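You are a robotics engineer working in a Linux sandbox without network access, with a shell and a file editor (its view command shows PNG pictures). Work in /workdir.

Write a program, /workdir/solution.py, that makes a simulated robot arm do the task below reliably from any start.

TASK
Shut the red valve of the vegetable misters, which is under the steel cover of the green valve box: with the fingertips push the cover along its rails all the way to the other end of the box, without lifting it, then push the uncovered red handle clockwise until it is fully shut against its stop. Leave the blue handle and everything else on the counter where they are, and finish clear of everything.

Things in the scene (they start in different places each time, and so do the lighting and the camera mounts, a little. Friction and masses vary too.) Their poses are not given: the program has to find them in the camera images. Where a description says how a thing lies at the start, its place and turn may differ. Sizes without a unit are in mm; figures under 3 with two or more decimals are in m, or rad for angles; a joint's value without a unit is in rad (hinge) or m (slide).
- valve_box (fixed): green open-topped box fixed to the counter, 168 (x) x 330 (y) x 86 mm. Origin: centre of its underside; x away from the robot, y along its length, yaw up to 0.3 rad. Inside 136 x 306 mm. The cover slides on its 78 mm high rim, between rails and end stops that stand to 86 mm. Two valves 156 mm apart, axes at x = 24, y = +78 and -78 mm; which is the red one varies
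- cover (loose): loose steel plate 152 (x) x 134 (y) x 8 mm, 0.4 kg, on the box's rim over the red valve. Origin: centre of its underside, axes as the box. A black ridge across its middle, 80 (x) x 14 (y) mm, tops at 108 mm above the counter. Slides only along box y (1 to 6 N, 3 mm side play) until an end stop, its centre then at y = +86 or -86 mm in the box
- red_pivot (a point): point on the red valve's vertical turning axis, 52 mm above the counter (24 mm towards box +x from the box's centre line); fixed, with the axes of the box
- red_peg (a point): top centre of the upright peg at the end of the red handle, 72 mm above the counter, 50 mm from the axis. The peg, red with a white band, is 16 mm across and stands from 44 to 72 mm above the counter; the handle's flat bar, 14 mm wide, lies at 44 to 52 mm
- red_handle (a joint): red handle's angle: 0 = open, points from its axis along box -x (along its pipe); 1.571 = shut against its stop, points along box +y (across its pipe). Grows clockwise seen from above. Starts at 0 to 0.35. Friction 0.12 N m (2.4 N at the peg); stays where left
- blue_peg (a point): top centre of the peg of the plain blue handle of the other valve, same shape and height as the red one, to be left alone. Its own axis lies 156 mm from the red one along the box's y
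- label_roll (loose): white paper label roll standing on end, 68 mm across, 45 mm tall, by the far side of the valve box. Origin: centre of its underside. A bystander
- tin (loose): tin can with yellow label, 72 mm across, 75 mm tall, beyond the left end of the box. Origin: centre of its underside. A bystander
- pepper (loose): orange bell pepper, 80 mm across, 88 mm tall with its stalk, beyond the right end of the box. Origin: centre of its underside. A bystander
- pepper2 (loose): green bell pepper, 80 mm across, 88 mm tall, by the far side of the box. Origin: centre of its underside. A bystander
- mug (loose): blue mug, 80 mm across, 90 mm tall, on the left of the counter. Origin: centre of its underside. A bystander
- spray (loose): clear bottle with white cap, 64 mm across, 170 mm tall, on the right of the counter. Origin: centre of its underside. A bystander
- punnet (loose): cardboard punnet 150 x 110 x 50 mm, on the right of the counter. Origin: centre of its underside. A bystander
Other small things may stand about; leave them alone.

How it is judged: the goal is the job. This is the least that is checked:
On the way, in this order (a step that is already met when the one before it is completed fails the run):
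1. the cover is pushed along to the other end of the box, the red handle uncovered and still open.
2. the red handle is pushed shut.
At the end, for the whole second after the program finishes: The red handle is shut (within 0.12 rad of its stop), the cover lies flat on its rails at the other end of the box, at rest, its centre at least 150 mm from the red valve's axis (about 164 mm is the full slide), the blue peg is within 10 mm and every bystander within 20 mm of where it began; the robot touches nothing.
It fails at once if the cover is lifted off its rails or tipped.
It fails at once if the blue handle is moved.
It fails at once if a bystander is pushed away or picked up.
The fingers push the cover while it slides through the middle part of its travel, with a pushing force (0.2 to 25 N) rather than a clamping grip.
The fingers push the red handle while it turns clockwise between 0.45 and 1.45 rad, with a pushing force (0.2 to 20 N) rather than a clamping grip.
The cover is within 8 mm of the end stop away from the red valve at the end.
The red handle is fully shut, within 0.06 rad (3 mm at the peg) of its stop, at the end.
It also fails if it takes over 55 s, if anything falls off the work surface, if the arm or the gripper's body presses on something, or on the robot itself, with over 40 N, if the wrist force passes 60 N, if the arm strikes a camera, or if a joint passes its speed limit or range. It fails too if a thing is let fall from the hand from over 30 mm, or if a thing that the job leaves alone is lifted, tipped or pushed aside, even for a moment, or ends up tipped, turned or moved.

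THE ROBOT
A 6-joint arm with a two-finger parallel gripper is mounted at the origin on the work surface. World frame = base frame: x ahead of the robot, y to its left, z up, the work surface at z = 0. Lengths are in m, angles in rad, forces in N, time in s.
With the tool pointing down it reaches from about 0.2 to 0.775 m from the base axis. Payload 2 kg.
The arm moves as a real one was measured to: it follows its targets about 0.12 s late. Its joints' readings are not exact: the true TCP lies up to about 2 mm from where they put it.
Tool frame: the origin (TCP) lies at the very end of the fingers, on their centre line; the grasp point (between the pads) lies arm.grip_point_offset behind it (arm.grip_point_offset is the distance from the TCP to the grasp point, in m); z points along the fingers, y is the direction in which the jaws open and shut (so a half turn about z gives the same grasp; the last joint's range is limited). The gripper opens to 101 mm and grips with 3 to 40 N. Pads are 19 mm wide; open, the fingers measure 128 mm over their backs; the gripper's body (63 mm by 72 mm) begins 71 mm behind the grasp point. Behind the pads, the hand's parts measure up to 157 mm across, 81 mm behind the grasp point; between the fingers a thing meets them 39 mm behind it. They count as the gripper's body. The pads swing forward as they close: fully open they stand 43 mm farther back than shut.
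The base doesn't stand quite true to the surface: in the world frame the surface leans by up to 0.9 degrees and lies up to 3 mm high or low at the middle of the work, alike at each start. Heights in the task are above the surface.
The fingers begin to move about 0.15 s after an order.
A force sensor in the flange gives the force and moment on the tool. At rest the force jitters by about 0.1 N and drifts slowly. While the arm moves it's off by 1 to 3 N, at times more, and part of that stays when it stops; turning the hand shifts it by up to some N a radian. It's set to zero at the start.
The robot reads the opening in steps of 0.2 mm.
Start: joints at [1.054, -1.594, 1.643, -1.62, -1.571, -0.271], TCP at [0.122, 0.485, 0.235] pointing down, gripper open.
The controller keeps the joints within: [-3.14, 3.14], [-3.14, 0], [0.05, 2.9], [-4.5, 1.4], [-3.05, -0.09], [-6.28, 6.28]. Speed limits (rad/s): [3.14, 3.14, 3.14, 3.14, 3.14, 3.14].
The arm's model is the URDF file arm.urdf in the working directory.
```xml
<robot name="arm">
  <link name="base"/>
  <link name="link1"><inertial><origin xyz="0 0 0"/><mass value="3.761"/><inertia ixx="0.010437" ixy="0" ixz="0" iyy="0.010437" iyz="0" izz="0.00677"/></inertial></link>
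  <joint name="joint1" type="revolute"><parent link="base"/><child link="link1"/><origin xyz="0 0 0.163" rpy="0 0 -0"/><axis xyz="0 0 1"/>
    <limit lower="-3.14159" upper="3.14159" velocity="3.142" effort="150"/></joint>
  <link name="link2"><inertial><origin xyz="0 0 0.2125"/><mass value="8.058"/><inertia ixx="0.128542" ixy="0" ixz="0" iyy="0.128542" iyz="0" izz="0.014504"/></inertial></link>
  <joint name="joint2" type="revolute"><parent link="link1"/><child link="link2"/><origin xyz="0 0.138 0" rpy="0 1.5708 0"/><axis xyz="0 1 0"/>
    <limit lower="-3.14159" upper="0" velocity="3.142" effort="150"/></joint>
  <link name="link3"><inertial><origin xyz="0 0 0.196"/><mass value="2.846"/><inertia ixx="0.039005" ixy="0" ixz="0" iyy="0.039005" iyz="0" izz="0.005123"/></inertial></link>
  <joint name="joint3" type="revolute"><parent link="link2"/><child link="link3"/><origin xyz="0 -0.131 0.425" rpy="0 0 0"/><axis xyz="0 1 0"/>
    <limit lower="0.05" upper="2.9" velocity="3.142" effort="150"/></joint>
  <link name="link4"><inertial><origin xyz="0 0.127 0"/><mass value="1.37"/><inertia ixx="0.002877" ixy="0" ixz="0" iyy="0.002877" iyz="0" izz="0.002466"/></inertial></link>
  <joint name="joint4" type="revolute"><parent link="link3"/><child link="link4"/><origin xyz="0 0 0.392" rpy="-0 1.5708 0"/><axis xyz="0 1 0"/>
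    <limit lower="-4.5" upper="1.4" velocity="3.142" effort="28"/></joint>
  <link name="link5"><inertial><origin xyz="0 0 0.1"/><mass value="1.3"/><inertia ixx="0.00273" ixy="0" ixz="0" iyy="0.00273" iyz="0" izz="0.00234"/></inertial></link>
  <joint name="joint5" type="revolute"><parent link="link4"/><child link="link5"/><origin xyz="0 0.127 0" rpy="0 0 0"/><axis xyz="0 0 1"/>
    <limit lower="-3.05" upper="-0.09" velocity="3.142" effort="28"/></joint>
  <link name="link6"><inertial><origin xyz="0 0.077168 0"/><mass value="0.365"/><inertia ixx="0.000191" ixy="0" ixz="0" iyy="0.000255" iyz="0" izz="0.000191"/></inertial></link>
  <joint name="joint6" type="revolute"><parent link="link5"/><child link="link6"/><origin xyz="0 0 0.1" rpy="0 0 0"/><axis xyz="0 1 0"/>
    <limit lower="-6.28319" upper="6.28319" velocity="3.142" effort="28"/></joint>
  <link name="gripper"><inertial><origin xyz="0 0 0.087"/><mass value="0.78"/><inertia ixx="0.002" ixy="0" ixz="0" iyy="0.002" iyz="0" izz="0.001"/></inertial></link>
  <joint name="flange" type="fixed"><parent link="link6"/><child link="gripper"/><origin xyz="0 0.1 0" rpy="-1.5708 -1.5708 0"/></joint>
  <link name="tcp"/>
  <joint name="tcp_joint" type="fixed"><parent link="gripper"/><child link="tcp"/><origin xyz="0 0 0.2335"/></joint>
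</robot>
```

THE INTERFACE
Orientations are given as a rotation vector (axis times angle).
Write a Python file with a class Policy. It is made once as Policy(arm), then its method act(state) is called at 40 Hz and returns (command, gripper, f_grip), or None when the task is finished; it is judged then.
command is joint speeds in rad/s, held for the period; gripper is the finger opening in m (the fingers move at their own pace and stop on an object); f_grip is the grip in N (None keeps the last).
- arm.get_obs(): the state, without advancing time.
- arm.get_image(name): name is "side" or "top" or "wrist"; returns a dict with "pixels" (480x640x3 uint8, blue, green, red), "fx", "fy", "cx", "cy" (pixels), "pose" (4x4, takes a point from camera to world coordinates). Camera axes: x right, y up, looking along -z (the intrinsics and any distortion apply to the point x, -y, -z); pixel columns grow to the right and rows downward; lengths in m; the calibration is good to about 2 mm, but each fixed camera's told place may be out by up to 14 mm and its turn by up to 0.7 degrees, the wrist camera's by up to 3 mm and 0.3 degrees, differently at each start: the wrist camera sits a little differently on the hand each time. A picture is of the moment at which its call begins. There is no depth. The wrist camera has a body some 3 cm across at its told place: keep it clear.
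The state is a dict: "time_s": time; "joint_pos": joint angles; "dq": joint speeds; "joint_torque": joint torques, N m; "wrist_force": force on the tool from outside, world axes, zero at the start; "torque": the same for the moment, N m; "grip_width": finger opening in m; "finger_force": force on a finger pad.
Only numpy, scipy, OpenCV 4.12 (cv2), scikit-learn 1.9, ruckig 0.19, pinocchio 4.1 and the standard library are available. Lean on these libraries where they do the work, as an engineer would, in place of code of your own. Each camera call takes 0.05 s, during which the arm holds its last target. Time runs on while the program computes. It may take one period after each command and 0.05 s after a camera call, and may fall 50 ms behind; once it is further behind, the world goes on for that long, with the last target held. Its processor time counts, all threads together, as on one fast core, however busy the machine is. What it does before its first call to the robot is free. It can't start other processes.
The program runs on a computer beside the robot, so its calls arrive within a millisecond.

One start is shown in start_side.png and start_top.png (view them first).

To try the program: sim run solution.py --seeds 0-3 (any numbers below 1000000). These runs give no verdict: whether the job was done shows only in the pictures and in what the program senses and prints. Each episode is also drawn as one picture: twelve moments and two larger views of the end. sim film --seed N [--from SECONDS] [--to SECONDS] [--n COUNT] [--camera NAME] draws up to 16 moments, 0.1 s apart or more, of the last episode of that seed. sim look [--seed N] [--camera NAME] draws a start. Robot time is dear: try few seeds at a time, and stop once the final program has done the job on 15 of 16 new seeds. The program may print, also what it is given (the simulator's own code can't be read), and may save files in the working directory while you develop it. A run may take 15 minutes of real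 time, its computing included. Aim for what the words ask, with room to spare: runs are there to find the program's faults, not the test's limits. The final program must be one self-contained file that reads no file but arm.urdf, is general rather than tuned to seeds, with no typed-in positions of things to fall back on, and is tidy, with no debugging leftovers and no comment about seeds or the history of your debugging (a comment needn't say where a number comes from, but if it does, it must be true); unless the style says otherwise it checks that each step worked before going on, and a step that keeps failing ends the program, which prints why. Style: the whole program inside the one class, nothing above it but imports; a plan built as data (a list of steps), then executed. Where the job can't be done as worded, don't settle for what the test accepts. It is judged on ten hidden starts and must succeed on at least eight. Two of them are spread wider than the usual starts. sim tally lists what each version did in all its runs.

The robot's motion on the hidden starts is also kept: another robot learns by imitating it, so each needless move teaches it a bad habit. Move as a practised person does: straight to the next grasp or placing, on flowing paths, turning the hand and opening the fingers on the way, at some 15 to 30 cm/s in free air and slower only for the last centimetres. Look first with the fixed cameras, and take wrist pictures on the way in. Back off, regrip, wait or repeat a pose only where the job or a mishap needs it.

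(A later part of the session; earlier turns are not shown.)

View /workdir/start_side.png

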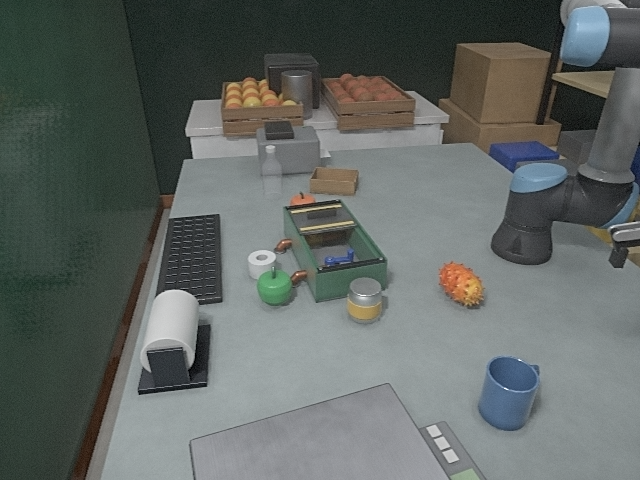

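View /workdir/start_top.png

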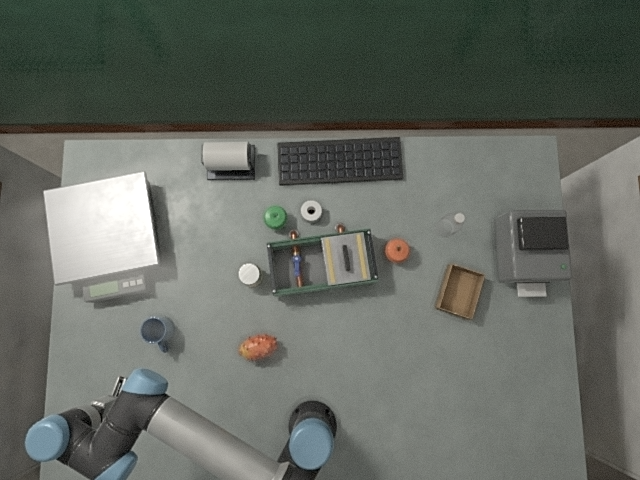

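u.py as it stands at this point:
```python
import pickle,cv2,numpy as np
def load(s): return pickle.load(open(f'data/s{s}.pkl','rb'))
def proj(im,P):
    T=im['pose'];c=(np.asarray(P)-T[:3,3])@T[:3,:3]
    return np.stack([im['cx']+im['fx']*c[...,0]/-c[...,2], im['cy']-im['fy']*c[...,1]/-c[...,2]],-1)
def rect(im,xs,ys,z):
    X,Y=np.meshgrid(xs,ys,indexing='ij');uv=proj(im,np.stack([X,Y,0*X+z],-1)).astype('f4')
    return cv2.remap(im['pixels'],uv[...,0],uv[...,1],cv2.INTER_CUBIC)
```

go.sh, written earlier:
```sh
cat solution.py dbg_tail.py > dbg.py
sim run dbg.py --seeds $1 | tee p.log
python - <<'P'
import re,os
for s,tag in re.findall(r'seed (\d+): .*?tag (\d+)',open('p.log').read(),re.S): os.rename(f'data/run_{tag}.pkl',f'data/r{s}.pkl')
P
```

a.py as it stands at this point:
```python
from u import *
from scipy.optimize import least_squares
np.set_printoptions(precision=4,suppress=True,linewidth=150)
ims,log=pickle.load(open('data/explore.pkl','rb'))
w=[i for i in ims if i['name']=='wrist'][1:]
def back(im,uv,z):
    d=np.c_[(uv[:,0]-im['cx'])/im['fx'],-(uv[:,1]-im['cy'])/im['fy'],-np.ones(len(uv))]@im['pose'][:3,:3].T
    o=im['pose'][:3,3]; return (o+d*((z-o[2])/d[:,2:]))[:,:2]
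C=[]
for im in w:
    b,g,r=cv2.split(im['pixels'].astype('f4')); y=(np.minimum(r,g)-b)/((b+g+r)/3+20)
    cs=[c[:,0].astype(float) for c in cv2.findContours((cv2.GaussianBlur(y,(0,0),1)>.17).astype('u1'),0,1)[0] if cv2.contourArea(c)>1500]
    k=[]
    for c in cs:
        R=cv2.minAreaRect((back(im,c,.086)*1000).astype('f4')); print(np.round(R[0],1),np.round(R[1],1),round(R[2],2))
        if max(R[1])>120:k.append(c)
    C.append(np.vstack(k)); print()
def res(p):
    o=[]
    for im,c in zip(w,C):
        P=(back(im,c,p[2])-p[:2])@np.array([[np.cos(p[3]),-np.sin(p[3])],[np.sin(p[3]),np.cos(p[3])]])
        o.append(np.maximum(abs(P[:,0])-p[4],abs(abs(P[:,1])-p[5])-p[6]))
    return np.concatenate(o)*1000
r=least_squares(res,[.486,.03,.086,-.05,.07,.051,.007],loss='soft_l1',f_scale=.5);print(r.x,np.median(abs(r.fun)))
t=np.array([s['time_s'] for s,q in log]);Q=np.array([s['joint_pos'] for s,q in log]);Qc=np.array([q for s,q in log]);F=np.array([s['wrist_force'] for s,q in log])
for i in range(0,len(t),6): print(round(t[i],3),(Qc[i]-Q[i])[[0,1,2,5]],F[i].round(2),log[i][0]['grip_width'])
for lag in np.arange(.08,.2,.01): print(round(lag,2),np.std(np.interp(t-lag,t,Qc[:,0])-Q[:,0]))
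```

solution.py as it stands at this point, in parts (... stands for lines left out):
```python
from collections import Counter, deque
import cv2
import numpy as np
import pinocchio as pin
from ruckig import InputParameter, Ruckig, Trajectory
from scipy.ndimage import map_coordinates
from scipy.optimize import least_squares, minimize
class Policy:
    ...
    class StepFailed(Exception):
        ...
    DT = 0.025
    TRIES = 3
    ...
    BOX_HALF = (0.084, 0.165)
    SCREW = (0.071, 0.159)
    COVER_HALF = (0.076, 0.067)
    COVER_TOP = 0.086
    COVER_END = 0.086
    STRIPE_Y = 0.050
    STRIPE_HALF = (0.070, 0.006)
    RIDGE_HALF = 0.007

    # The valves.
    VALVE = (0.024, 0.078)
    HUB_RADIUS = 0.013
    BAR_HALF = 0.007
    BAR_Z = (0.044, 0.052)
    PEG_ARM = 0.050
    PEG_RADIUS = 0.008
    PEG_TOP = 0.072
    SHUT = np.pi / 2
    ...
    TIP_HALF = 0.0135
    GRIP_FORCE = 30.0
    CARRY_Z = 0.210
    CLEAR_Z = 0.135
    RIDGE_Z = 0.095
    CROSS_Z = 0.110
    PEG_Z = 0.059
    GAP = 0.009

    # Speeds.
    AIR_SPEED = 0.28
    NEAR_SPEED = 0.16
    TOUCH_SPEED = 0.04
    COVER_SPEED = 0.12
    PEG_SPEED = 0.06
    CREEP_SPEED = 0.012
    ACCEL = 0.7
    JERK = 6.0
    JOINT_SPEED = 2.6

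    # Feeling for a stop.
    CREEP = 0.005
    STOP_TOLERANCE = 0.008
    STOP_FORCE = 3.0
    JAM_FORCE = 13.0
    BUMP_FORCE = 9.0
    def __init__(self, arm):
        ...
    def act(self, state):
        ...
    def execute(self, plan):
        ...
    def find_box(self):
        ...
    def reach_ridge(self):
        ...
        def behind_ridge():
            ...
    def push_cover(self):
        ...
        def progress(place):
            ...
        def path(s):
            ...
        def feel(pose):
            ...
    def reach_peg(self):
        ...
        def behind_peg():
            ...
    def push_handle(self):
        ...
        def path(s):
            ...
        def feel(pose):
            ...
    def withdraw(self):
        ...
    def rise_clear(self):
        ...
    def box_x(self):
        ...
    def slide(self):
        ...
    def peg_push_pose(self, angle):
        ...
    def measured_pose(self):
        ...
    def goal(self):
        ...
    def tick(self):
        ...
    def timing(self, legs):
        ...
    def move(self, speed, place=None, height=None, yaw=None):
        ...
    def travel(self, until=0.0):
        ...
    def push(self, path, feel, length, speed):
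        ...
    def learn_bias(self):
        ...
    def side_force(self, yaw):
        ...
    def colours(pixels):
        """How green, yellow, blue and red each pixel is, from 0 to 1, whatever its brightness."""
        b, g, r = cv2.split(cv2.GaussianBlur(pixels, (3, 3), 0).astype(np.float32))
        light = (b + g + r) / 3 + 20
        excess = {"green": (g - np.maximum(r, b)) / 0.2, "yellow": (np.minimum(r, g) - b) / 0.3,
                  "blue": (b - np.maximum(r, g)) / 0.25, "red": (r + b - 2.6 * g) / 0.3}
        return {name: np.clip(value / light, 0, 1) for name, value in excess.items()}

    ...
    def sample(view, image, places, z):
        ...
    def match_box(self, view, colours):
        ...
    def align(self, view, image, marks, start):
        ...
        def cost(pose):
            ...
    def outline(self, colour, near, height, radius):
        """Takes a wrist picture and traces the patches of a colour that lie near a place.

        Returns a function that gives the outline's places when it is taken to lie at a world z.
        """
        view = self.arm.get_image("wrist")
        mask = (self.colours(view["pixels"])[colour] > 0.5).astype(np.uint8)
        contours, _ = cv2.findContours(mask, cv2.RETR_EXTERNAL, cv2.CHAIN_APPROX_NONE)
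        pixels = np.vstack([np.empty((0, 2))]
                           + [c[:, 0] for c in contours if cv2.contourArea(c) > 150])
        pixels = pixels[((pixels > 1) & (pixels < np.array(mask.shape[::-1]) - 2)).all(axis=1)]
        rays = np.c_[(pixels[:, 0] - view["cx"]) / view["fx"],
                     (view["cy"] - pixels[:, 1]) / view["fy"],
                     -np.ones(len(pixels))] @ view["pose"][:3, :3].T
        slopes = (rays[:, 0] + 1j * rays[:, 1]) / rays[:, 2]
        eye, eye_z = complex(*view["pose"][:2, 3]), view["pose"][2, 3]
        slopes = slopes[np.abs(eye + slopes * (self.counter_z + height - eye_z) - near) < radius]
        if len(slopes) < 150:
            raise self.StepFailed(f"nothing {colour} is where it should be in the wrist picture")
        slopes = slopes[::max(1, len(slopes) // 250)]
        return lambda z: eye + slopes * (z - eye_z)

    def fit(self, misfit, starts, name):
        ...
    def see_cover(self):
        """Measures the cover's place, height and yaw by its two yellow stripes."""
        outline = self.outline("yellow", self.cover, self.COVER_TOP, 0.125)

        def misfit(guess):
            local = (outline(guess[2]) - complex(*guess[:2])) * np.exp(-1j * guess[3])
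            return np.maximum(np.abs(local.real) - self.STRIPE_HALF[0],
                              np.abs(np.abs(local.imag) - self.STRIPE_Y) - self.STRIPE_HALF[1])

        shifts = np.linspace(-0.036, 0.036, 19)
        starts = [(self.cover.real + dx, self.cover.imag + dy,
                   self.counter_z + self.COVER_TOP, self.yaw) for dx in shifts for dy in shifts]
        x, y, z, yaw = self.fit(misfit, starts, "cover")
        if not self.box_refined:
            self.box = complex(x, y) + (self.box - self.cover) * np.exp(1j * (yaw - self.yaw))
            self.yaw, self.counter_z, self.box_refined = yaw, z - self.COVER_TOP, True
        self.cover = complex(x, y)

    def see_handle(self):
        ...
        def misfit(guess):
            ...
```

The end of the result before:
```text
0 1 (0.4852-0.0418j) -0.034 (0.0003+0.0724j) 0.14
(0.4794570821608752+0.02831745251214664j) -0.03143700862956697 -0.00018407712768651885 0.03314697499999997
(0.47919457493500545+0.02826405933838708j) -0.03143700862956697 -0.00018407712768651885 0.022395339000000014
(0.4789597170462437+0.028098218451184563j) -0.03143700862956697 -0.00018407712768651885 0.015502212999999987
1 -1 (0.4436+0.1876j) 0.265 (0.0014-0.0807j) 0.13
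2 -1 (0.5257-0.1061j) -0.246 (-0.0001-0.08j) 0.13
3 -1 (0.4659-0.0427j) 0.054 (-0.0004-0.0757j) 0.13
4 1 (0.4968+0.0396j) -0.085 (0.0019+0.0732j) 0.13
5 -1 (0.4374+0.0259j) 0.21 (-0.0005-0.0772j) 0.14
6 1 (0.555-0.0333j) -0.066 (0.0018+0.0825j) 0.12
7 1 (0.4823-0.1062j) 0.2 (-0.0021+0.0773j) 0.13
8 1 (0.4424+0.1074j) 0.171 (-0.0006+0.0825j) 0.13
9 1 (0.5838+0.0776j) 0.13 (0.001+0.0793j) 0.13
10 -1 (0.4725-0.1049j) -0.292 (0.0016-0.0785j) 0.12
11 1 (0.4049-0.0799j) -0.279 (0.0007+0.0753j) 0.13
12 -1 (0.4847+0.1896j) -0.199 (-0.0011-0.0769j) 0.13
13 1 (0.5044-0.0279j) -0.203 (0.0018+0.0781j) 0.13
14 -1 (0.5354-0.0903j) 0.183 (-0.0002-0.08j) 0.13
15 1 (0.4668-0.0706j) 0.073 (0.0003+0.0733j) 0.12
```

```bash
cd /workdir; bash go.sh 0; cat > v.py <<'E'
from u import *
import sys
np.set_printoptions(precision=4,suppress=True,linewidth=150)
ims,log,ev=pickle.load(open(f'data/r{sys.argv[1]}.pkl','rb'))
from solution import Policy
row=[]
for k,im in enumerate([i for i in ims if i['name']=='wrist'][:3]):
    m=Policy.colours(im['pixels'])['red' if k else 'yellow']
    row.append(np.vstack([im['pixels'],cv2.cvtColor((m*255).astype('u1'),8)]))
cv2.imwrite('m.png',np.hstack(row))
if len(sys.argv)>2:
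  for i,l in enumerate(log):
    if i%4==0 or any(-14<i-e<10 for _,e in ev): print(f"{l[0]:.3f}",l[1],f"v={np.linalg.norm(l[1][:3]-log[max(i-1,0)][1][:3])/max(.025,l[0]-log[i-1][0]):.3f}",np.round(l[3],1),l[4][2].round(1),'*' if any(i==e for _,e in ev) else '')
E
python v.py 0 1
```

View /workdir/m.png

```text
seed 0: ran (10.13 s, 0.08 s of it while the program computed)
  peaks (forces smoothed over 0.04 s; joint_speed as a share of its limit): {'wrist_N': 11.3, 'joint_speed': 0.22}
  printed:
    2.68 cover [ 0.479   0.0282  0.0861 -0.0322] d=[-8.9 -2.4] yaw0 -0.034 inl 0.82 med 0.23 cpu 0.027
    5.83 push stop err 1.5 mm
    'reach peg' failed: the wrist picture does not match the red handle's shape
    'reach peg' failed: the wrist picture does not match the red handle's shape
    'reach peg' failed: the wrist picture does not match the red handle's shape
    Giving up: 'reach peg' failed 3 times.
    tag 340833 side 1
seed 0 drawn, picture: /workdir/pics/film_20_0.png
1 run
0.000 [0.1217 0.485  0.235  1.325 ] v=0.000 (-0-0j) 0.0 
0.233 [0.1217 0.485  0.235  1.3249] v=0.001 (0.1+0j) -0.1 
0.333 [0.1222 0.4843 0.235  1.3229] v=0.018 (0.8-0.3j) 0.1 
0.433 [0.1254 0.4806 0.2347 1.3111] v=0.070 (0.9-0.1j) 0.3 
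0.533 [0.1327 0.4722 0.2342 1.2841] v=0.138 (1.2-1.4j) -1.7 
0.633 [0.1446 0.4586 0.2334 1.2404] v=0.207 (1.3-1.5j) -0.9 
0.733 [0.1606 0.4403 0.2324 1.1819] v=0.260 (0.3+0.9j) -0.2 
0.833 [0.1784 0.4198 0.2312 1.1162] v=0.276 (-0.2+1j) 0.2 
0.933 [0.1967 0.3987 0.23   1.0488] v=0.280 (-1.7-0.2j) -2.0 
1.033 [0.215  0.3776 0.2288 0.9811] v=0.280 (-1.5-1.8j) 1.1 
1.133 [0.2332 0.3565 0.2275 0.9135] v=0.280 (-1.8-1.8j) -0.4 
1.233 [0.2515 0.3353 0.2263 0.8457] v=0.280 (-1.2-0.7j) -0.5 
1.333 [0.2698 0.3142 0.225  0.778 ] v=0.280 (-0.2+0.4j) -0.6 
1.433 [0.2881 0.2931 0.2237 0.7103] v=0.280 (-3+0.2j) -0.6 
1.533 [0.3064 0.2719 0.2225 0.6426] v=0.280 (-0+0.1j) -0.8 
1.633 [0.3246 0.2508 0.2212 0.5748] v=0.280 (-1.8-0.3j) 1.5 
1.733 [0.3429 0.2296 0.22   0.5071] v=0.280 (-1-1.5j) -0.2 
1.833 [0.3612 0.2085 0.2188 0.4394] v=0.280 (-1.1-0.2j) -0.2 
1.933 [0.3795 0.1873 0.2175 0.3717] v=0.280 (-1.5-1.5j) 0.6 
2.033 [0.3978 0.1662 0.2163 0.304 ] v=0.280 (-0.7-1.6j) 0.3 
2.133 [0.416  0.145  0.2151 0.2363] v=0.280 (-0.4+0.5j) 0.8 
2.233 [0.4343 0.1238 0.2138 0.1686] v=0.280 (-0-0.1j) 0.4 
2.333 [0.4522 0.1031 0.2122 0.1026] v=0.267 (0.6-1.1j) 0.4 
2.433 [0.4677 0.0852 0.2077 0.0456] v=0.225 (-1.1-0.9j) -0.5 
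2.533 [0.4789 0.072  0.1974 0.0038] v=0.194 (-1.5+2j) 1.1 
2.633 [ 0.4857  0.064   0.1828 -0.0215] v=0.174 (-1.3-0.6j) 0.3 
2.783 [ 0.4884  0.0604  0.1614 -0.0331] v=0.099 (-0.5-1.2j) -1.6 
2.883 [ 0.4886  0.06    0.151  -0.0339] v=0.115 (-1.3-0.7j) 0.3 
2.983 [ 0.4858  0.0593  0.1405 -0.0335] v=0.100 (-1-0.3j) 0.1 
3.083 [ 0.4822  0.0583  0.1324 -0.0327] v=0.087 (0.4-0.5j) 0.8 
3.183 [ 0.4806  0.0578  0.1224 -0.0323] v=0.115 (-1+0.2j) -0.0 
3.283 [ 0.4802  0.0577  0.1104 -0.0322] v=0.120 (-0.6-0.3j) -0.2 
3.383 [ 0.4799  0.0577  0.1006 -0.0322] v=0.079 (-0.5+0.2j) -1.0 
3.483 [ 0.4799  0.0573  0.0962 -0.0322] v=0.026 (0.5+0.2j) -0.1 
3.583 [ 0.4798  0.0549  0.0952 -0.0321] v=0.032 (-0.2+0.1j) -0.1 
3.683 [ 0.4798  0.0512  0.0951 -0.0321] v=0.039 (0.1-0j) 0.0 
3.783 [ 0.4797  0.0474  0.0951 -0.0321] v=0.041 (0.5-0j) 0.7 
3.883 [ 0.4795  0.0421  0.0951 -0.0319] v=0.064 (1.7-0.5j) 0.7 
3.983 [ 0.4793  0.0332  0.0951 -0.0318] v=0.104 (1.7+0.6j) 1.7 
4.083 [ 0.479   0.0218  0.0951 -0.0319] v=0.117 (0.2-0.3j) 1.1 
4.183 [ 0.4786  0.0099  0.0951 -0.032 ] v=0.120 (-0.1-0.3j) 0.7 
4.283 [ 0.4782 -0.0021  0.0951 -0.0321] v=0.120 (1.1-0j) 0.7 
4.383 [ 0.4778 -0.0141  0.0951 -0.0321] v=0.120 (1.7+1.3j) 0.7 
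4.483 [ 0.4774 -0.0261  0.0951 -0.0321] v=0.120 (1.8+0.2j) 0.5 
4.583 [ 0.477  -0.0381  0.0951 -0.0321] v=0.120 (1-0.4j) 0.6 
4.683 [ 0.4766 -0.0501  0.0951 -0.0321] v=0.120 (-0.5+0.6j) 1.7 
4.783 [ 0.4763 -0.0621  0.0951 -0.0321] v=0.120 (0.6+0.5j) 0.5 
4.883 [ 0.4759 -0.0741  0.0951 -0.0321] v=0.120 (0.5-0.4j) 1.5 
4.983 [ 0.4755 -0.086   0.0951 -0.0321] v=0.118 (0.8-1j) 1.4 
5.083 [ 0.4751 -0.0964  0.0951 -0.0323] v=0.091 (0.1-0j) -0.1 
5.183 [ 0.4749 -0.1023  0.0951 -0.0325] v=0.041 (-0.3+0.2j) 0.5 
5.283 [ 0.4748 -0.1047  0.0951 -0.0323] v=0.017 (0.8-0.3j) 0.8 
5.383 [ 0.4748 -0.106   0.0951 -0.0322] v=0.013 (1.5-0.2j) 1.1 
5.483 [ 0.4747 -0.1073  0.0951 -0.0321] v=0.012 (1+0j) 1.1 
5.508 [ 0.4747 -0.1076  0.0951 -0.0321] v=0.012 (0.9+0.1j) 1.2 
5.533 [ 0.4747 -0.1079  0.0951 -0.0321] v=0.012 (0.9-0.2j) 1.0 
5.558 [ 0.4747 -0.1082  0.0951 -0.0321] v=0.012 (1.1-0.2j) 1.5 
5.583 [ 0.4747 -0.1085  0.0951 -0.0321] v=0.012 (1.1+0.1j) 1.2 
5.608 [ 0.4747 -0.1088  0.0951 -0.0321] v=0.012 (1.5-0j) 1.4 
5.633 [ 0.4747 -0.1091  0.0951 -0.0321] v=0.012 (1.3+0.4j) 1.2 
5.658 [ 0.4747 -0.1094  0.0951 -0.0321] v=0.012 (1.2-0.3j) 1.1 
5.683 [ 0.4747 -0.1097  0.0951 -0.0321] v=0.012 (1.2-0.3j) 1.5 
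5.708 [ 0.4747 -0.11    0.0951 -0.0321] v=0.012 (0.7-0.3j) 1.4 
5.733 [ 0.4747 -0.1103  0.0951 -0.0321] v=0.012 (0.8-0.5j) 1.9 
5.758 [ 0.4746 -0.1106  0.0951 -0.0321] v=0.012 (0.9-0.2j) 1.1 
5.783 [ 0.4746 -0.1109  0.0951 -0.0321] v=0.012 (0.8-0.1j) 1.3 
5.808 [ 0.4746 -0.1111  0.0951 -0.0321] v=0.010 (4.1-0.1j) 2.1 
5.833 [ 0.4746 -0.1112  0.0951 -0.032 ] v=0.004 (6.2+0.7j) 3.6 *
5.858 [ 0.4746 -0.1113  0.0951 -0.0319] v=0.003 (8.2+1j) 4.9 
5.883 [ 0.4746 -0.1113  0.0951 -0.0318] v=0.003 (9.3+1.3j) 6.0 
5.908 [ 0.4746 -0.1114  0.0951 -0.0317] v=0.001 (10.2+1.4j) 6.1 
5.933 [ 0.4746 -0.1113  0.0951 -0.0316] v=0.001 (9.8+1j) 5.6 
5.958 [ 0.4746 -0.1112  0.0951 -0.0316] v=0.006 (7.5+0.3j) 3.8 
5.983 [ 0.4746 -0.111   0.0952 -0.0317] v=0.008 (2.8-1.3j) 1.1 
6.008 [ 0.4745 -0.1106  0.0952 -0.0319] v=0.015 (-1.7-0j) -0.0 
6.033 [ 0.4743 -0.1097  0.0953 -0.0321] v=0.036 (-2-0.3j) -0.1 
6.058 [ 0.4741 -0.1082  0.0954 -0.0323] v=0.063 (-1.9-0.6j) -0.3 
6.083 [ 0.4739 -0.1061  0.0955 -0.0324] v=0.085 (-1.3-0.3j) -0.7 
6.183 [ 0.4723 -0.0936  0.0967 -0.032 ] v=0.146 (-2+0.1j) 0.8 
6.283 [ 0.4694 -0.0764  0.0987 -0.0314] v=0.195 (-2+1.4j) 0.0 
6.383 [ 0.4654 -0.0546  0.1015 -0.0304] v=0.237 (-1.8-0j) -0.1 
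6.483 [ 0.461  -0.0312  0.1045 -0.0291] v=0.234 (-1.3+1.1j) -0.1 
6.633 [ 0.4558 -0.0041  0.108  -0.0273] v=0.158 (0.8+0.4j) 0.1 
6.733 [ 0.454   0.0044  0.1092 -0.0272] v=0.084 (-1.2-0.1j) -0.0 
6.833 [ 0.4528  0.0104  0.1122 -0.027 ] v=0.063 (-0.6-0.2j) -0.5 
6.933 [ 0.4524  0.0124  0.1193 -0.0269] v=0.084 (-0.4-0.2j) 0.2 
7.033 [ 0.4525  0.0127  0.1279 -0.0271] v=0.081 (-1.7-0.9j) 0.1 
7.133 [ 0.4526  0.0128  0.1333 -0.0271] v=0.036 (-0.3+0.3j) 0.7 
7.233 [ 0.4525  0.0128  0.1347 -0.0272] v=0.005 (-0.2-0.4j) -0.1 
7.333 [ 0.4525  0.0128  0.1336 -0.0272] v=0.026 (-0.8-0.3j) 0.1 
7.483 [ 0.4524  0.0128  0.1242 -0.0272] v=0.073 (-0.1-0.3j) -0.7 
7.583 [ 0.4524  0.0128  0.1185 -0.0272] v=0.062 (-0.5-1.1j) -0.4 
7.683 [ 0.4521  0.0129  0.1151 -0.0272] v=0.009 (-0.5+0.1j) -0.9 
7.783 [ 0.4522  0.0129  0.1197 -0.0272] v=0.071 (0.2-0.6j) -1.2 
7.883 [ 0.4524  0.0128  0.1279 -0.0272] v=0.079 (-0.3-0.2j) 0.9 
7.983 [ 0.4526  0.0128  0.1333 -0.0272] v=0.036 (-1+0.3j) 0.0 
8.083 [ 0.4525  0.0128  0.1347 -0.0272] v=0.005 (-0.3-0.5j) -0.1 
8.183 [ 0.4525  0.0128  0.1336 -0.0272] v=0.026 (-0.3-0.2j) 0.5 
8.333 [ 0.4524  0.0128  0.1242 -0.0272] v=0.073 (-2-0.3j) -0.0 
8.433 [ 0.4524  0.0128  0.1185 -0.0272] v=0.062 (-1.3+0.4j) 0.2 
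8.533 [ 0.4521  0.0129  0.1151 -0.0272] v=0.009 (-0.2-0.2j) -1.0 
8.633 [ 0.4522  0.0129  0.1197 -0.0272] v=0.071 (-1.7-0.4j) -1.6 
8.733 [ 0.4524  0.0128  0.1279 -0.0272] v=0.079 (-0.3-1.2j) 0.6 
8.833 [ 0.4526  0.0128  0.1333 -0.0272] v=0.036 (-0.4+0.1j) -0.2
```

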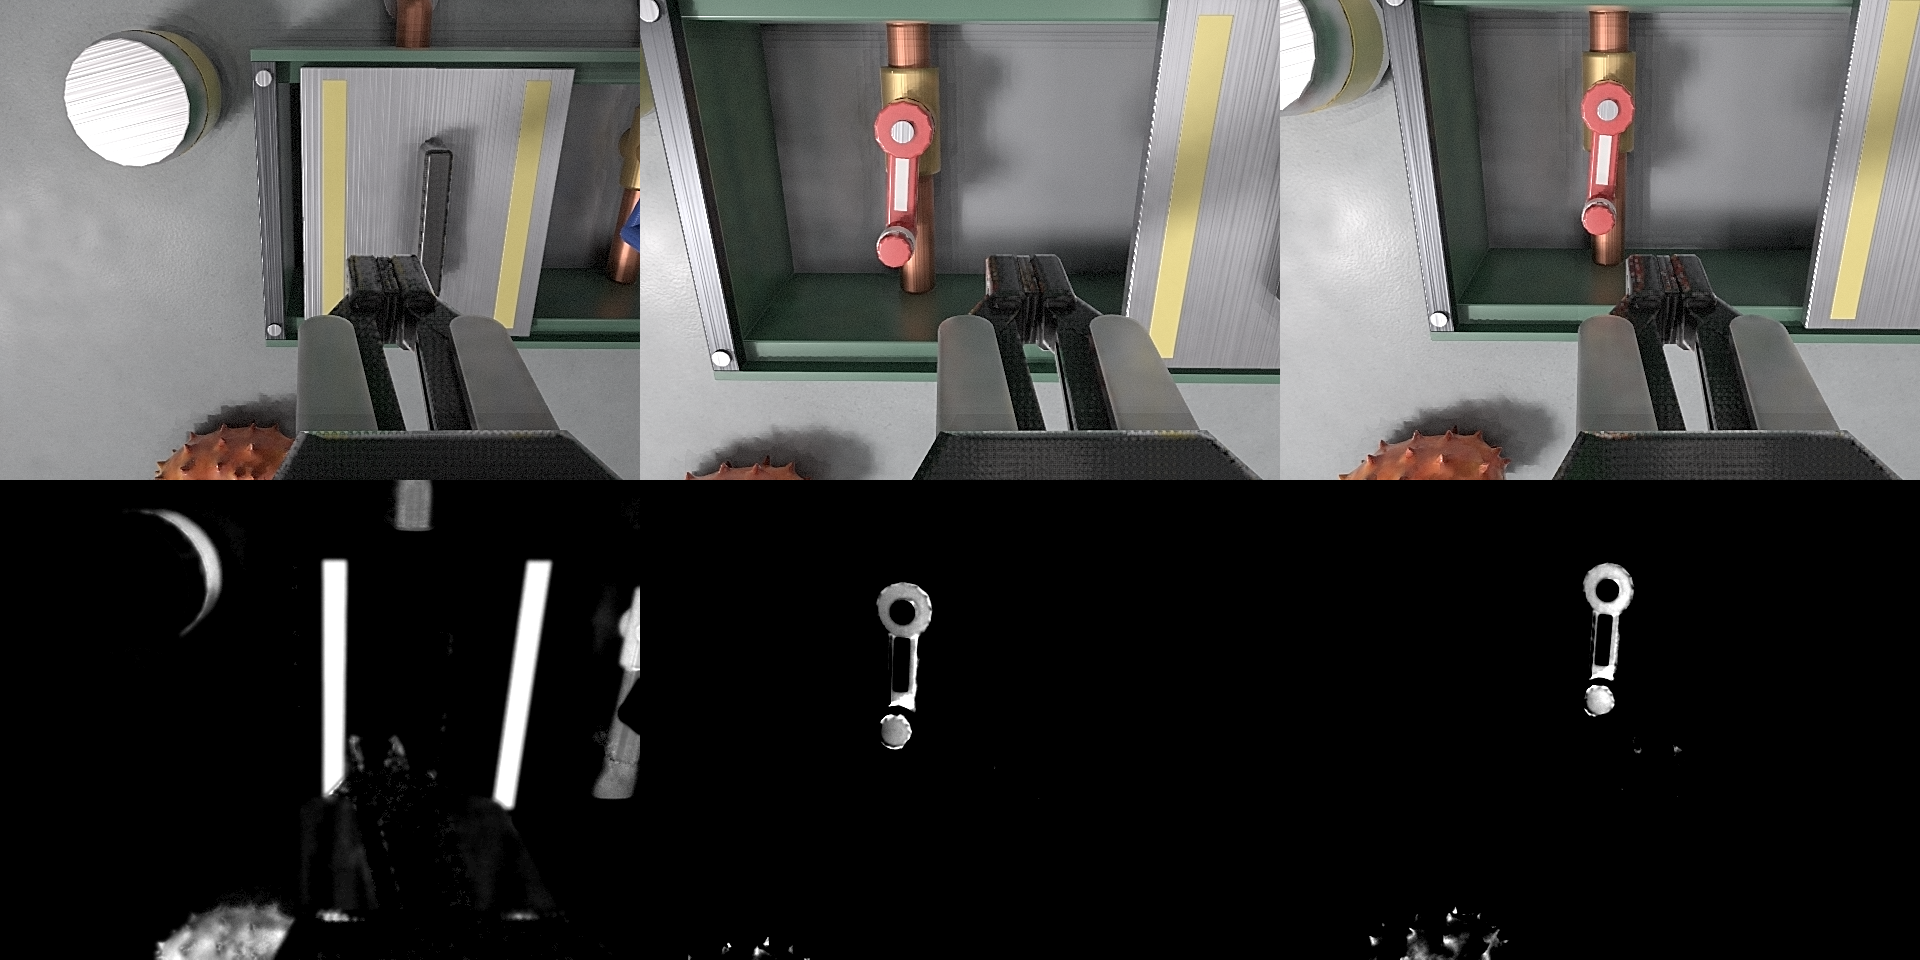

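```bash
cd /workdir; python - <<'E'
s=open('solution.py').read()
s=s.replace('''"blue": (b - np.maximum(r, g)) / 0.25, "red": (r + b - 2.6 * g) / 0.3}''','''"blue": (b - np.maximum(r, g)) / 0.25,
                  "red": (r - g - 3 * np.maximum(g - b, 0)) / 0.5}''')
s=s.replace('''        contours, _ =''','''        mask = cv2.morphologyEx(mask, cv2.MORPH_CLOSE, np.ones((7, 7), np.uint8))
        contours, _ =''')
s=s.replace("CREEP_SPEED = 0.012","CREEP_SPEED = 0.010")
open('solution.py','w').write(s)
E
cat > off.py <<'E'
from u import *
from solution import Policy
ims,log,ev=pickle.load(open('data/r0.pkl','rb'))
class A:
    def get_image(s,n): return s.im
class P(Policy):
    def fit(s,m,st,n):
        x=super().fit(m,st,n);r=m(x);print(s.HUB_RADIUS,np.round(x,4),np.mean(abs(r)<.0015).round(2),np.median(abs(r)).round(5));return x
a=A();p=P(a);a.im=ims[0];p.tick=lambda:0;next(p.find_box());a.im=ims[1];p.see_cover()
pv=p.box+complex(.024,.078)*p.box_x;print(pv)
for R in (.011,.012,.013,.014):
  p.HUB_RADIUS=R
  for im in ims[2:4]:
    p.pivot=pv;a.im=im;p.see_handle()
E
python off.py; python v.py 0
```

View /workdir/m.png

```text
0.013 [ 0.487   0.0279  0.0862 -0.0328] 0.69 0.00029
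(0.5108627706388355+0.032709090105227205j)
0.011 [0.5035 0.0306 0.08  ] 0.79 0.00063
0.011 [0.5039 0.0299 0.101 ] 0.83 0.00042
0.012 [0.5029 0.0309 0.0717] 0.94 0.00047
0.012 [0.5031 0.0304 0.0875] 0.93 0.00037
0.013 [0.503  0.0309 0.0707] 0.9 0.0005
0.013 [0.5024 0.0307 0.0801] 0.9 0.00042
0.014 [0.5032 0.0297 0.106 ] 0.72 0.00061
0.014 [0.5037 0.0299 0.1017] 0.71 0.00056
```

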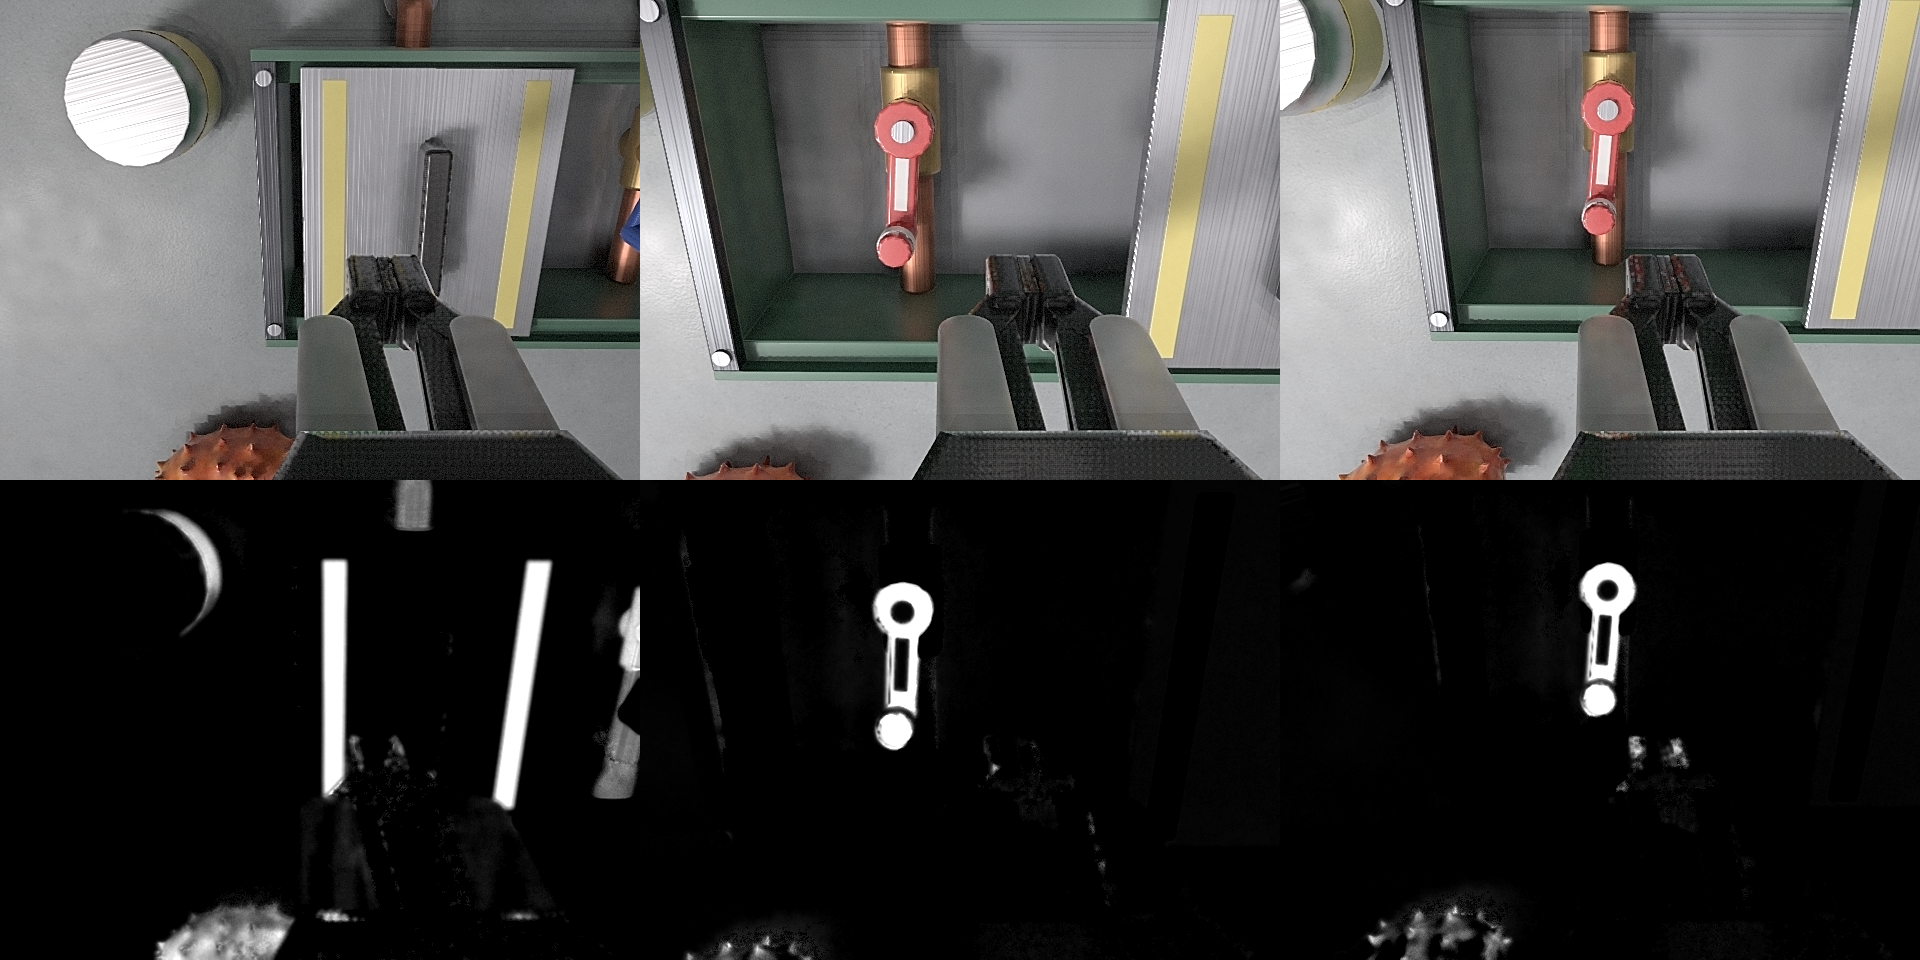

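```bash
cd /workdir; python - <<'E'
s=open('solution.py').read()
s=s.replace("HUB_RADIUS = 0.013","HUB_RADIUS = 0.012")
s=s.replace('''    # Speeds.
''','''    # Where the shut hand shows in the wrist picture, with a margin (column, row).
    HAND_OUTLINE = ((332, 240), (438, 240), (530, 308), (650, 490), (265, 490), (282, 308))

    # Speeds.
''')
s=s.replace('''        pixels = pixels[((pixels > 1) & (pixels < np.array(mask.shape[::-1]) - 2)).all(axis=1)]
''','''        usable = np.pad(np.ones_like(mask[2:-2, 2:-2]), 2)
        cv2.fillPoly(usable, [np.array(self.HAND_OUTLINE, np.int32)], 0)
        pixels = pixels[usable[pixels[:, 1], pixels[:, 0]] > 0]
''').replace("np.empty((0, 2))]","np.empty((0, 2), int)]")
a=s.index("        shifts = np.linspace(-0.036"); b=s.index("        if not self.box_refined")
s=s[:a]+'''        # The stripes' long sides fix the place across them; only then do their ends count.
        x, y, z, yaw = self.cover.real, self.cover.imag, self.counter_z + self.COVER_TOP, self.yaw
        for direction in (self.slide, self.box_x):
            places = complex(x, y) + direction * np.linspace(-0.04, 0.04, 41)
            starts = [(place.real, place.imag, z, yaw) for place in places]
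            x, y, z, yaw = self.fit(misfit, starts, "cover")
'''+s[b:]
open('solution.py','w').write(s)
E
cat > off.py <<'E'
from u import *
from solution import Policy
ims,log,ev=pickle.load(open('data/r0.pkl','rb'))
ex=[i for i in pickle.load(open('data/explore.pkl','rb'))[0] if i['name']=='wrist'][1:3]
class A:
    def get_image(s,n): return s.im
a=A();p=Policy(a);rng=np.random.default_rng(0)
for im in [ims[1]]+ex:
  o=[]
  for k in range(60):
    p.side=1;p.cover=.479+.028j+complex(*rng.uniform(-.03,.03,2));p.yaw=-.032+rng.uniform(-.03,.03);p.counter_z=rng.uniform(-.006,.006);p.box=0;p.box_refined=False;a.im=im
    try: p.see_cover();o.append((p.cover.real,p.cover.imag,p.yaw,p.counter_z))
    except p.StepFailed as e: print(e)
  print(np.min(o,0).round(4),np.max(o,0).round(4))
E
python off.py; bash go.sh 0-1; python v.py 1 1 | tail -75
```

View /workdir/m.png

```text
[ 4.789e-01  2.750e-02 -3.290e-02  2.000e-04] [ 5.007e-01  2.820e-02 -3.230e-02  3.000e-04]
[ 4.792e-01  2.830e-02 -3.160e-02 -1.000e-04] [ 4.793e-01  2.830e-02 -3.080e-02  1.000e-04]
[ 4.79e-01  2.77e-02 -3.31e-02  4.00e-04] [ 0.498   0.0283 -0.0323  0.0005]
seed 0: ran (12.38 s, 0.08 s of it while the program computed)
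  peaks (forces smoothed over 0.04 s; joint_speed as a share of its limit): {'wrist_N': 12.19, 'joint_speed': 0.43}
  printed:
    2.68 cover [ 0.479   0.0282  0.0863 -0.0326] d=[-8.9 -2.4] yaw0 -0.034 inl 0.70 med 0.27 cpu 0.012
    2.68 cover [ 0.479   0.0282  0.0863 -0.0326] d=[0. 0.] yaw0 -0.034 inl 0.70 med 0.27 cpu 0.012
    5.96 push stop err 1.5 mm
    6.68 red handle [0.5029 0.0309 0.0724] d=[ 0.  -2.1] yaw0 -0.033 inl 0.93 med 0.49 cpu 0.016
    9.88 push stop err 2.8 mm
    11.03 red handle [0.5047 0.0332 1.5583] d=[1.8 2.3] yaw0 -0.033 inl 0.96 med 0.31 cpu 0.011
    The cover is at the other end and the red valve is shut.
    tag 340833 side 1
seed 1: ran (12.21 s, 0.08 s of it while the program computed)
  peaks (forces smoothed over 0.04 s; joint_speed as a share of its limit): {'wrist_N': 13.66, 'joint_speed': 0.43}
  printed:
    2.61 cover [0.4763 0.0912 0.0851 0.2683] d=[ 10.3 -19. ] yaw0 0.265 inl 0.67 med 0.63 cpu 0.012
    2.61 cover [0.4763 0.0912 0.0851 0.2683] d=[-0.  0.] yaw0 0.265 inl 0.67 med 0.63 cpu 0.012
    5.83 push stop err -1.0 mm
    6.68 red handle [0.4984 0.0986 0.312 ] d=[ 0.9 -1.1] yaw0 0.268 inl 0.91 med 0.55 cpu 0.012
    9.71 push stop err 2.8 mm
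    10.86 red handle [0.502  0.0998 1.5637] d=[3.6 1.2] yaw0 0.268 inl 0.95 med 0.25 cpu 0.020
    The cover is at the other end and the red valve is shut.
    tag 313343 side -1
seed 0 drawn, picture: /workdir/pics/film_22_0.png
seed 1 drawn, picture: /workdir/pics/film_22_1.png
2 run
5.833 [0.4378 0.2312 0.094  0.2681] v=0.002 (-6.5+0.7j) -0.6 *
5.858 [0.4378 0.2312 0.0941 0.268 ] v=0.003 (-7.9+0.7j) -0.7 
5.883 [0.4378 0.2313 0.0941 0.2679] v=0.002 (-8.7+1.1j) -0.5 
5.908 [0.4378 0.2313 0.0941 0.2678] v=0.001 (-9+1.1j) -0.6 
5.933 [0.4378 0.2313 0.0941 0.2678] v=0.001 (-8.7+0.8j) -0.8 
5.958 [0.4378 0.2311 0.0941 0.2678] v=0.006 (-6.6+0.2j) -1.5 
5.983 [0.4378 0.2309 0.0941 0.2679] v=0.008 (-2.6-0.1j) -2.3 
6.008 [0.4379 0.2305 0.0941 0.2681] v=0.016 (1.3+0.5j) 0.1 
6.033 [0.438  0.2296 0.0942 0.2684] v=0.038 (0.5+0.5j) 0.8 
6.058 [0.4382 0.228  0.0943 0.2686] v=0.064 (0.6-0.1j) 0.5 
6.083 [0.4385 0.2259 0.0944 0.2688] v=0.086 (0.5-0.7j) 0.5 
6.183 [0.4403 0.2135 0.0953 0.2692] v=0.146 (1.1-0j) 0.2 
6.283 [0.4423 0.1961 0.0969 0.2697] v=0.195 (0.9-0.1j) -0.3 
6.383 [0.4447 0.1732 0.099  0.2704] v=0.251 (1.4+0.8j) -0.5 
6.483 [0.4474 0.1466 0.1015 0.2711] v=0.274 (-0.1+0.3j) -1.1 
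6.583 [0.4501 0.1199 0.1041 0.2716] v=0.262 1.2j 1.0 
6.683 [0.4523 0.0969 0.1062 0.272 ] v=0.210 (-1.4+2j) -0.1 
6.833 [0.454  0.0775 0.108  0.2718] v=0.090 (0.7+0.4j) -1.6 
6.933 [0.4544 0.0703 0.1087 0.2571] v=0.054 1j -0.1 
7.033 [0.4536 0.0686 0.1087 0.211 ] v=0.014 (-0.2-0.2j) 0.2 
7.133 [0.4526 0.0697 0.1053 0.1626] v=0.055 (1.1+0.6j) 1.9 
7.233 [0.4522 0.0703 0.096  0.1423] v=0.114 (-0.7+0.3j) -0.1 
7.333 [0.452  0.0705 0.0824 0.1376] v=0.143 (-0.3+0.7j) 0.7 
7.433 [0.4517 0.0705 0.0693 0.1366] v=0.117 (0.1-0.1j) 0.0 
7.533 [0.4515 0.0706 0.0613 0.1352] v=0.057 (-0.3+0.3j) -0.8 
7.633 [0.451  0.0718 0.0587 0.1086] v=0.028 (-0.5+0.2j) -0.1 
7.733 [0.4494 0.0749 0.0582 0.0443] v=0.039 (-0.8+0.5j) 1.2 
7.833 [ 0.4478  0.0786  0.0581 -0.0324] v=0.038 (-2.5+0.4j) 0.5 
7.933 [ 0.4463  0.0828  0.0581 -0.1179] v=0.050 (-3.9-0.7j) 0.2 
8.033 [ 0.445   0.0885  0.0581 -0.2258] v=0.062 (-2.3+0.8j) -0.8 
8.133 [ 0.4442  0.0949  0.0581 -0.3431] v=0.065 (-2.6-0.8j) -0.9 
8.233 [ 0.4441  0.1014  0.058  -0.4625] v=0.065 (-2.7+0.6j) -1.7 
8.333 [ 0.4448  0.1078  0.058  -0.5824] v=0.065 (-3.9+0.4j) -0.6 
8.433 [ 0.4462  0.1142  0.0579 -0.7023] v=0.065 (-2.8+0.4j) -0.8 
8.533 [ 0.4484  0.1204  0.0579 -0.8222] v=0.066 (-4+1.7j) -0.6 
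8.633 [ 0.4513  0.1263  0.0579 -0.9422] v=0.066 (-3.6+2.3j) 0.1 
8.733 [ 0.4549  0.1317  0.0579 -1.061 ] v=0.064 (-3.2+1.7j) -0.3 
8.833 [ 0.4581  0.1357  0.0579 -1.1533] v=0.040 (-3.3+2j) 0.8 
8.933 [ 0.4597  0.1375  0.0579 -1.1971] v=0.018 (-4+2.8j) 0.3 
9.033 [ 0.4607  0.1385  0.0579 -1.2223] v=0.012 (-3.5+2j) 0.7 
9.133 [ 0.4615  0.1393  0.0579 -1.2434] v=0.011 (-3.9+2.8j) 1.4 
9.233 [ 0.4623  0.1401  0.0579 -1.2636] v=0.011 (-3.2+3.1j) 1.6 
9.333 [ 0.4632  0.1408  0.0579 -1.2836] v=0.011 (-3.7+3.3j) 1.3 
9.383 [ 0.4636  0.1411  0.0579 -1.2936] v=0.010 (-4.4+2.6j) 0.7 
9.408 [ 0.4638  0.1413  0.0579 -1.2986] v=0.011 (-3.6+3.1j) 0.5 
9.433 [ 0.464   0.1414  0.0579 -1.3036] v=0.011 (-3.5+2.7j) 0.8 
9.458 [ 0.4642  0.1416  0.0579 -1.3086] v=0.011 (-3.5+2.8j) 0.1 
9.483 [ 0.4644  0.1418  0.0579 -1.3136] v=0.011 (-3.4+2.8j) 0.6 
9.508 [ 0.4646  0.1419  0.0579 -1.3186] v=0.011 (-3.7+2.6j) 0.6 
9.533 [ 0.4649  0.1421  0.0579 -1.3236] v=0.011 (-4+2.9j) 0.6 
9.558 [ 0.4651  0.1423  0.0579 -1.3286] v=0.011 (-3+2.9j) 1.1 
9.583 [ 0.4653  0.1424  0.0579 -1.3336] v=0.011 (-3.7+3.3j) 1.3 
9.608 [ 0.4655  0.1426  0.0579 -1.3386] v=0.011 (-3.8+3.1j) 1.0 
9.633 [ 0.4657  0.1428  0.0579 -1.3436] v=0.011 (-3.7+2.8j) 0.7 
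9.658 [ 0.466   0.1429  0.0579 -1.3486] v=0.011 (-4.5+2.4j) 1.4 
9.683 [ 0.4661  0.1431  0.0579 -1.3536] v=0.007 (-6.3+2.3j) 2.4 
9.708 [ 0.4662  0.1432  0.0578 -1.3586] v=0.006 (-7.8+2.5j) 4.2 *
9.733 [ 0.4663  0.1433  0.0578 -1.3636] v=0.006 (-9.3+2j) 5.5 
9.758 [ 0.4663  0.1434  0.0578 -1.3683] v=0.005 (-10.9+1.8j) 6.8 
9.783 [ 0.4664  0.1435  0.0578 -1.3719] v=0.004 (-11.7+1.3j) 7.5 
9.808 [ 0.4664  0.1435  0.0578 -1.3746] v=0.002 (-11.7+1.2j) 8.1 
9.833 [ 0.4664  0.1435  0.0578 -1.3764] v=0.002 (-10.7+1.2j) 7.4 
9.858 [ 0.4662  0.1435  0.0578 -1.3778] v=0.005 (-8.6+1.2j) 6.1 
9.883 [ 0.4661  0.1434  0.0578 -1.3787] v=0.009 (-5.1+0.9j) 3.8 
9.908 [ 0.4658  0.1434  0.0579 -1.3793] v=0.012 (-1.1+0.8j) 0.8 
9.933 [ 0.4653  0.1432  0.0579 -1.3797] v=0.019 (2.1+0.1j) -0.1 
10.033 [ 0.4624  0.1424  0.0581 -1.3804] v=0.032 (1.7-0.3j) -0.1 
10.133 [ 0.4606  0.142   0.0596 -1.3806] v=0.029 (1.7-0.3j) -0.3 
10.233 [ 0.4602  0.1419  0.0658 -1.3806] v=0.086 (1.3-0.3j) 0.3 
10.333 [ 0.4602  0.1419  0.078  -1.3806] v=0.139 (1.9-0.9j) -0.9 
10.433 [ 0.4604  0.1419  0.0932 -1.3806] v=0.157 (1.1+0.1j) 1.0 
10.533 [ 0.4604  0.1419  0.1091 -1.3806] v=0.160 (0.8-0.5j) -1.1 
10.633 [ 0.4605  0.1419  0.1249 -1.3806] v=0.155 (1.2-0.3j) -1.0 
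10.733 [ 0.4606  0.1419  0.1383 -1.3806] v=0.117 (0.5-0.1j) 0.1 
10.833 [ 0.4606  0.1419  0.1462 -1.3806] v=0.055 (0.5+0.9j) 0.4
```

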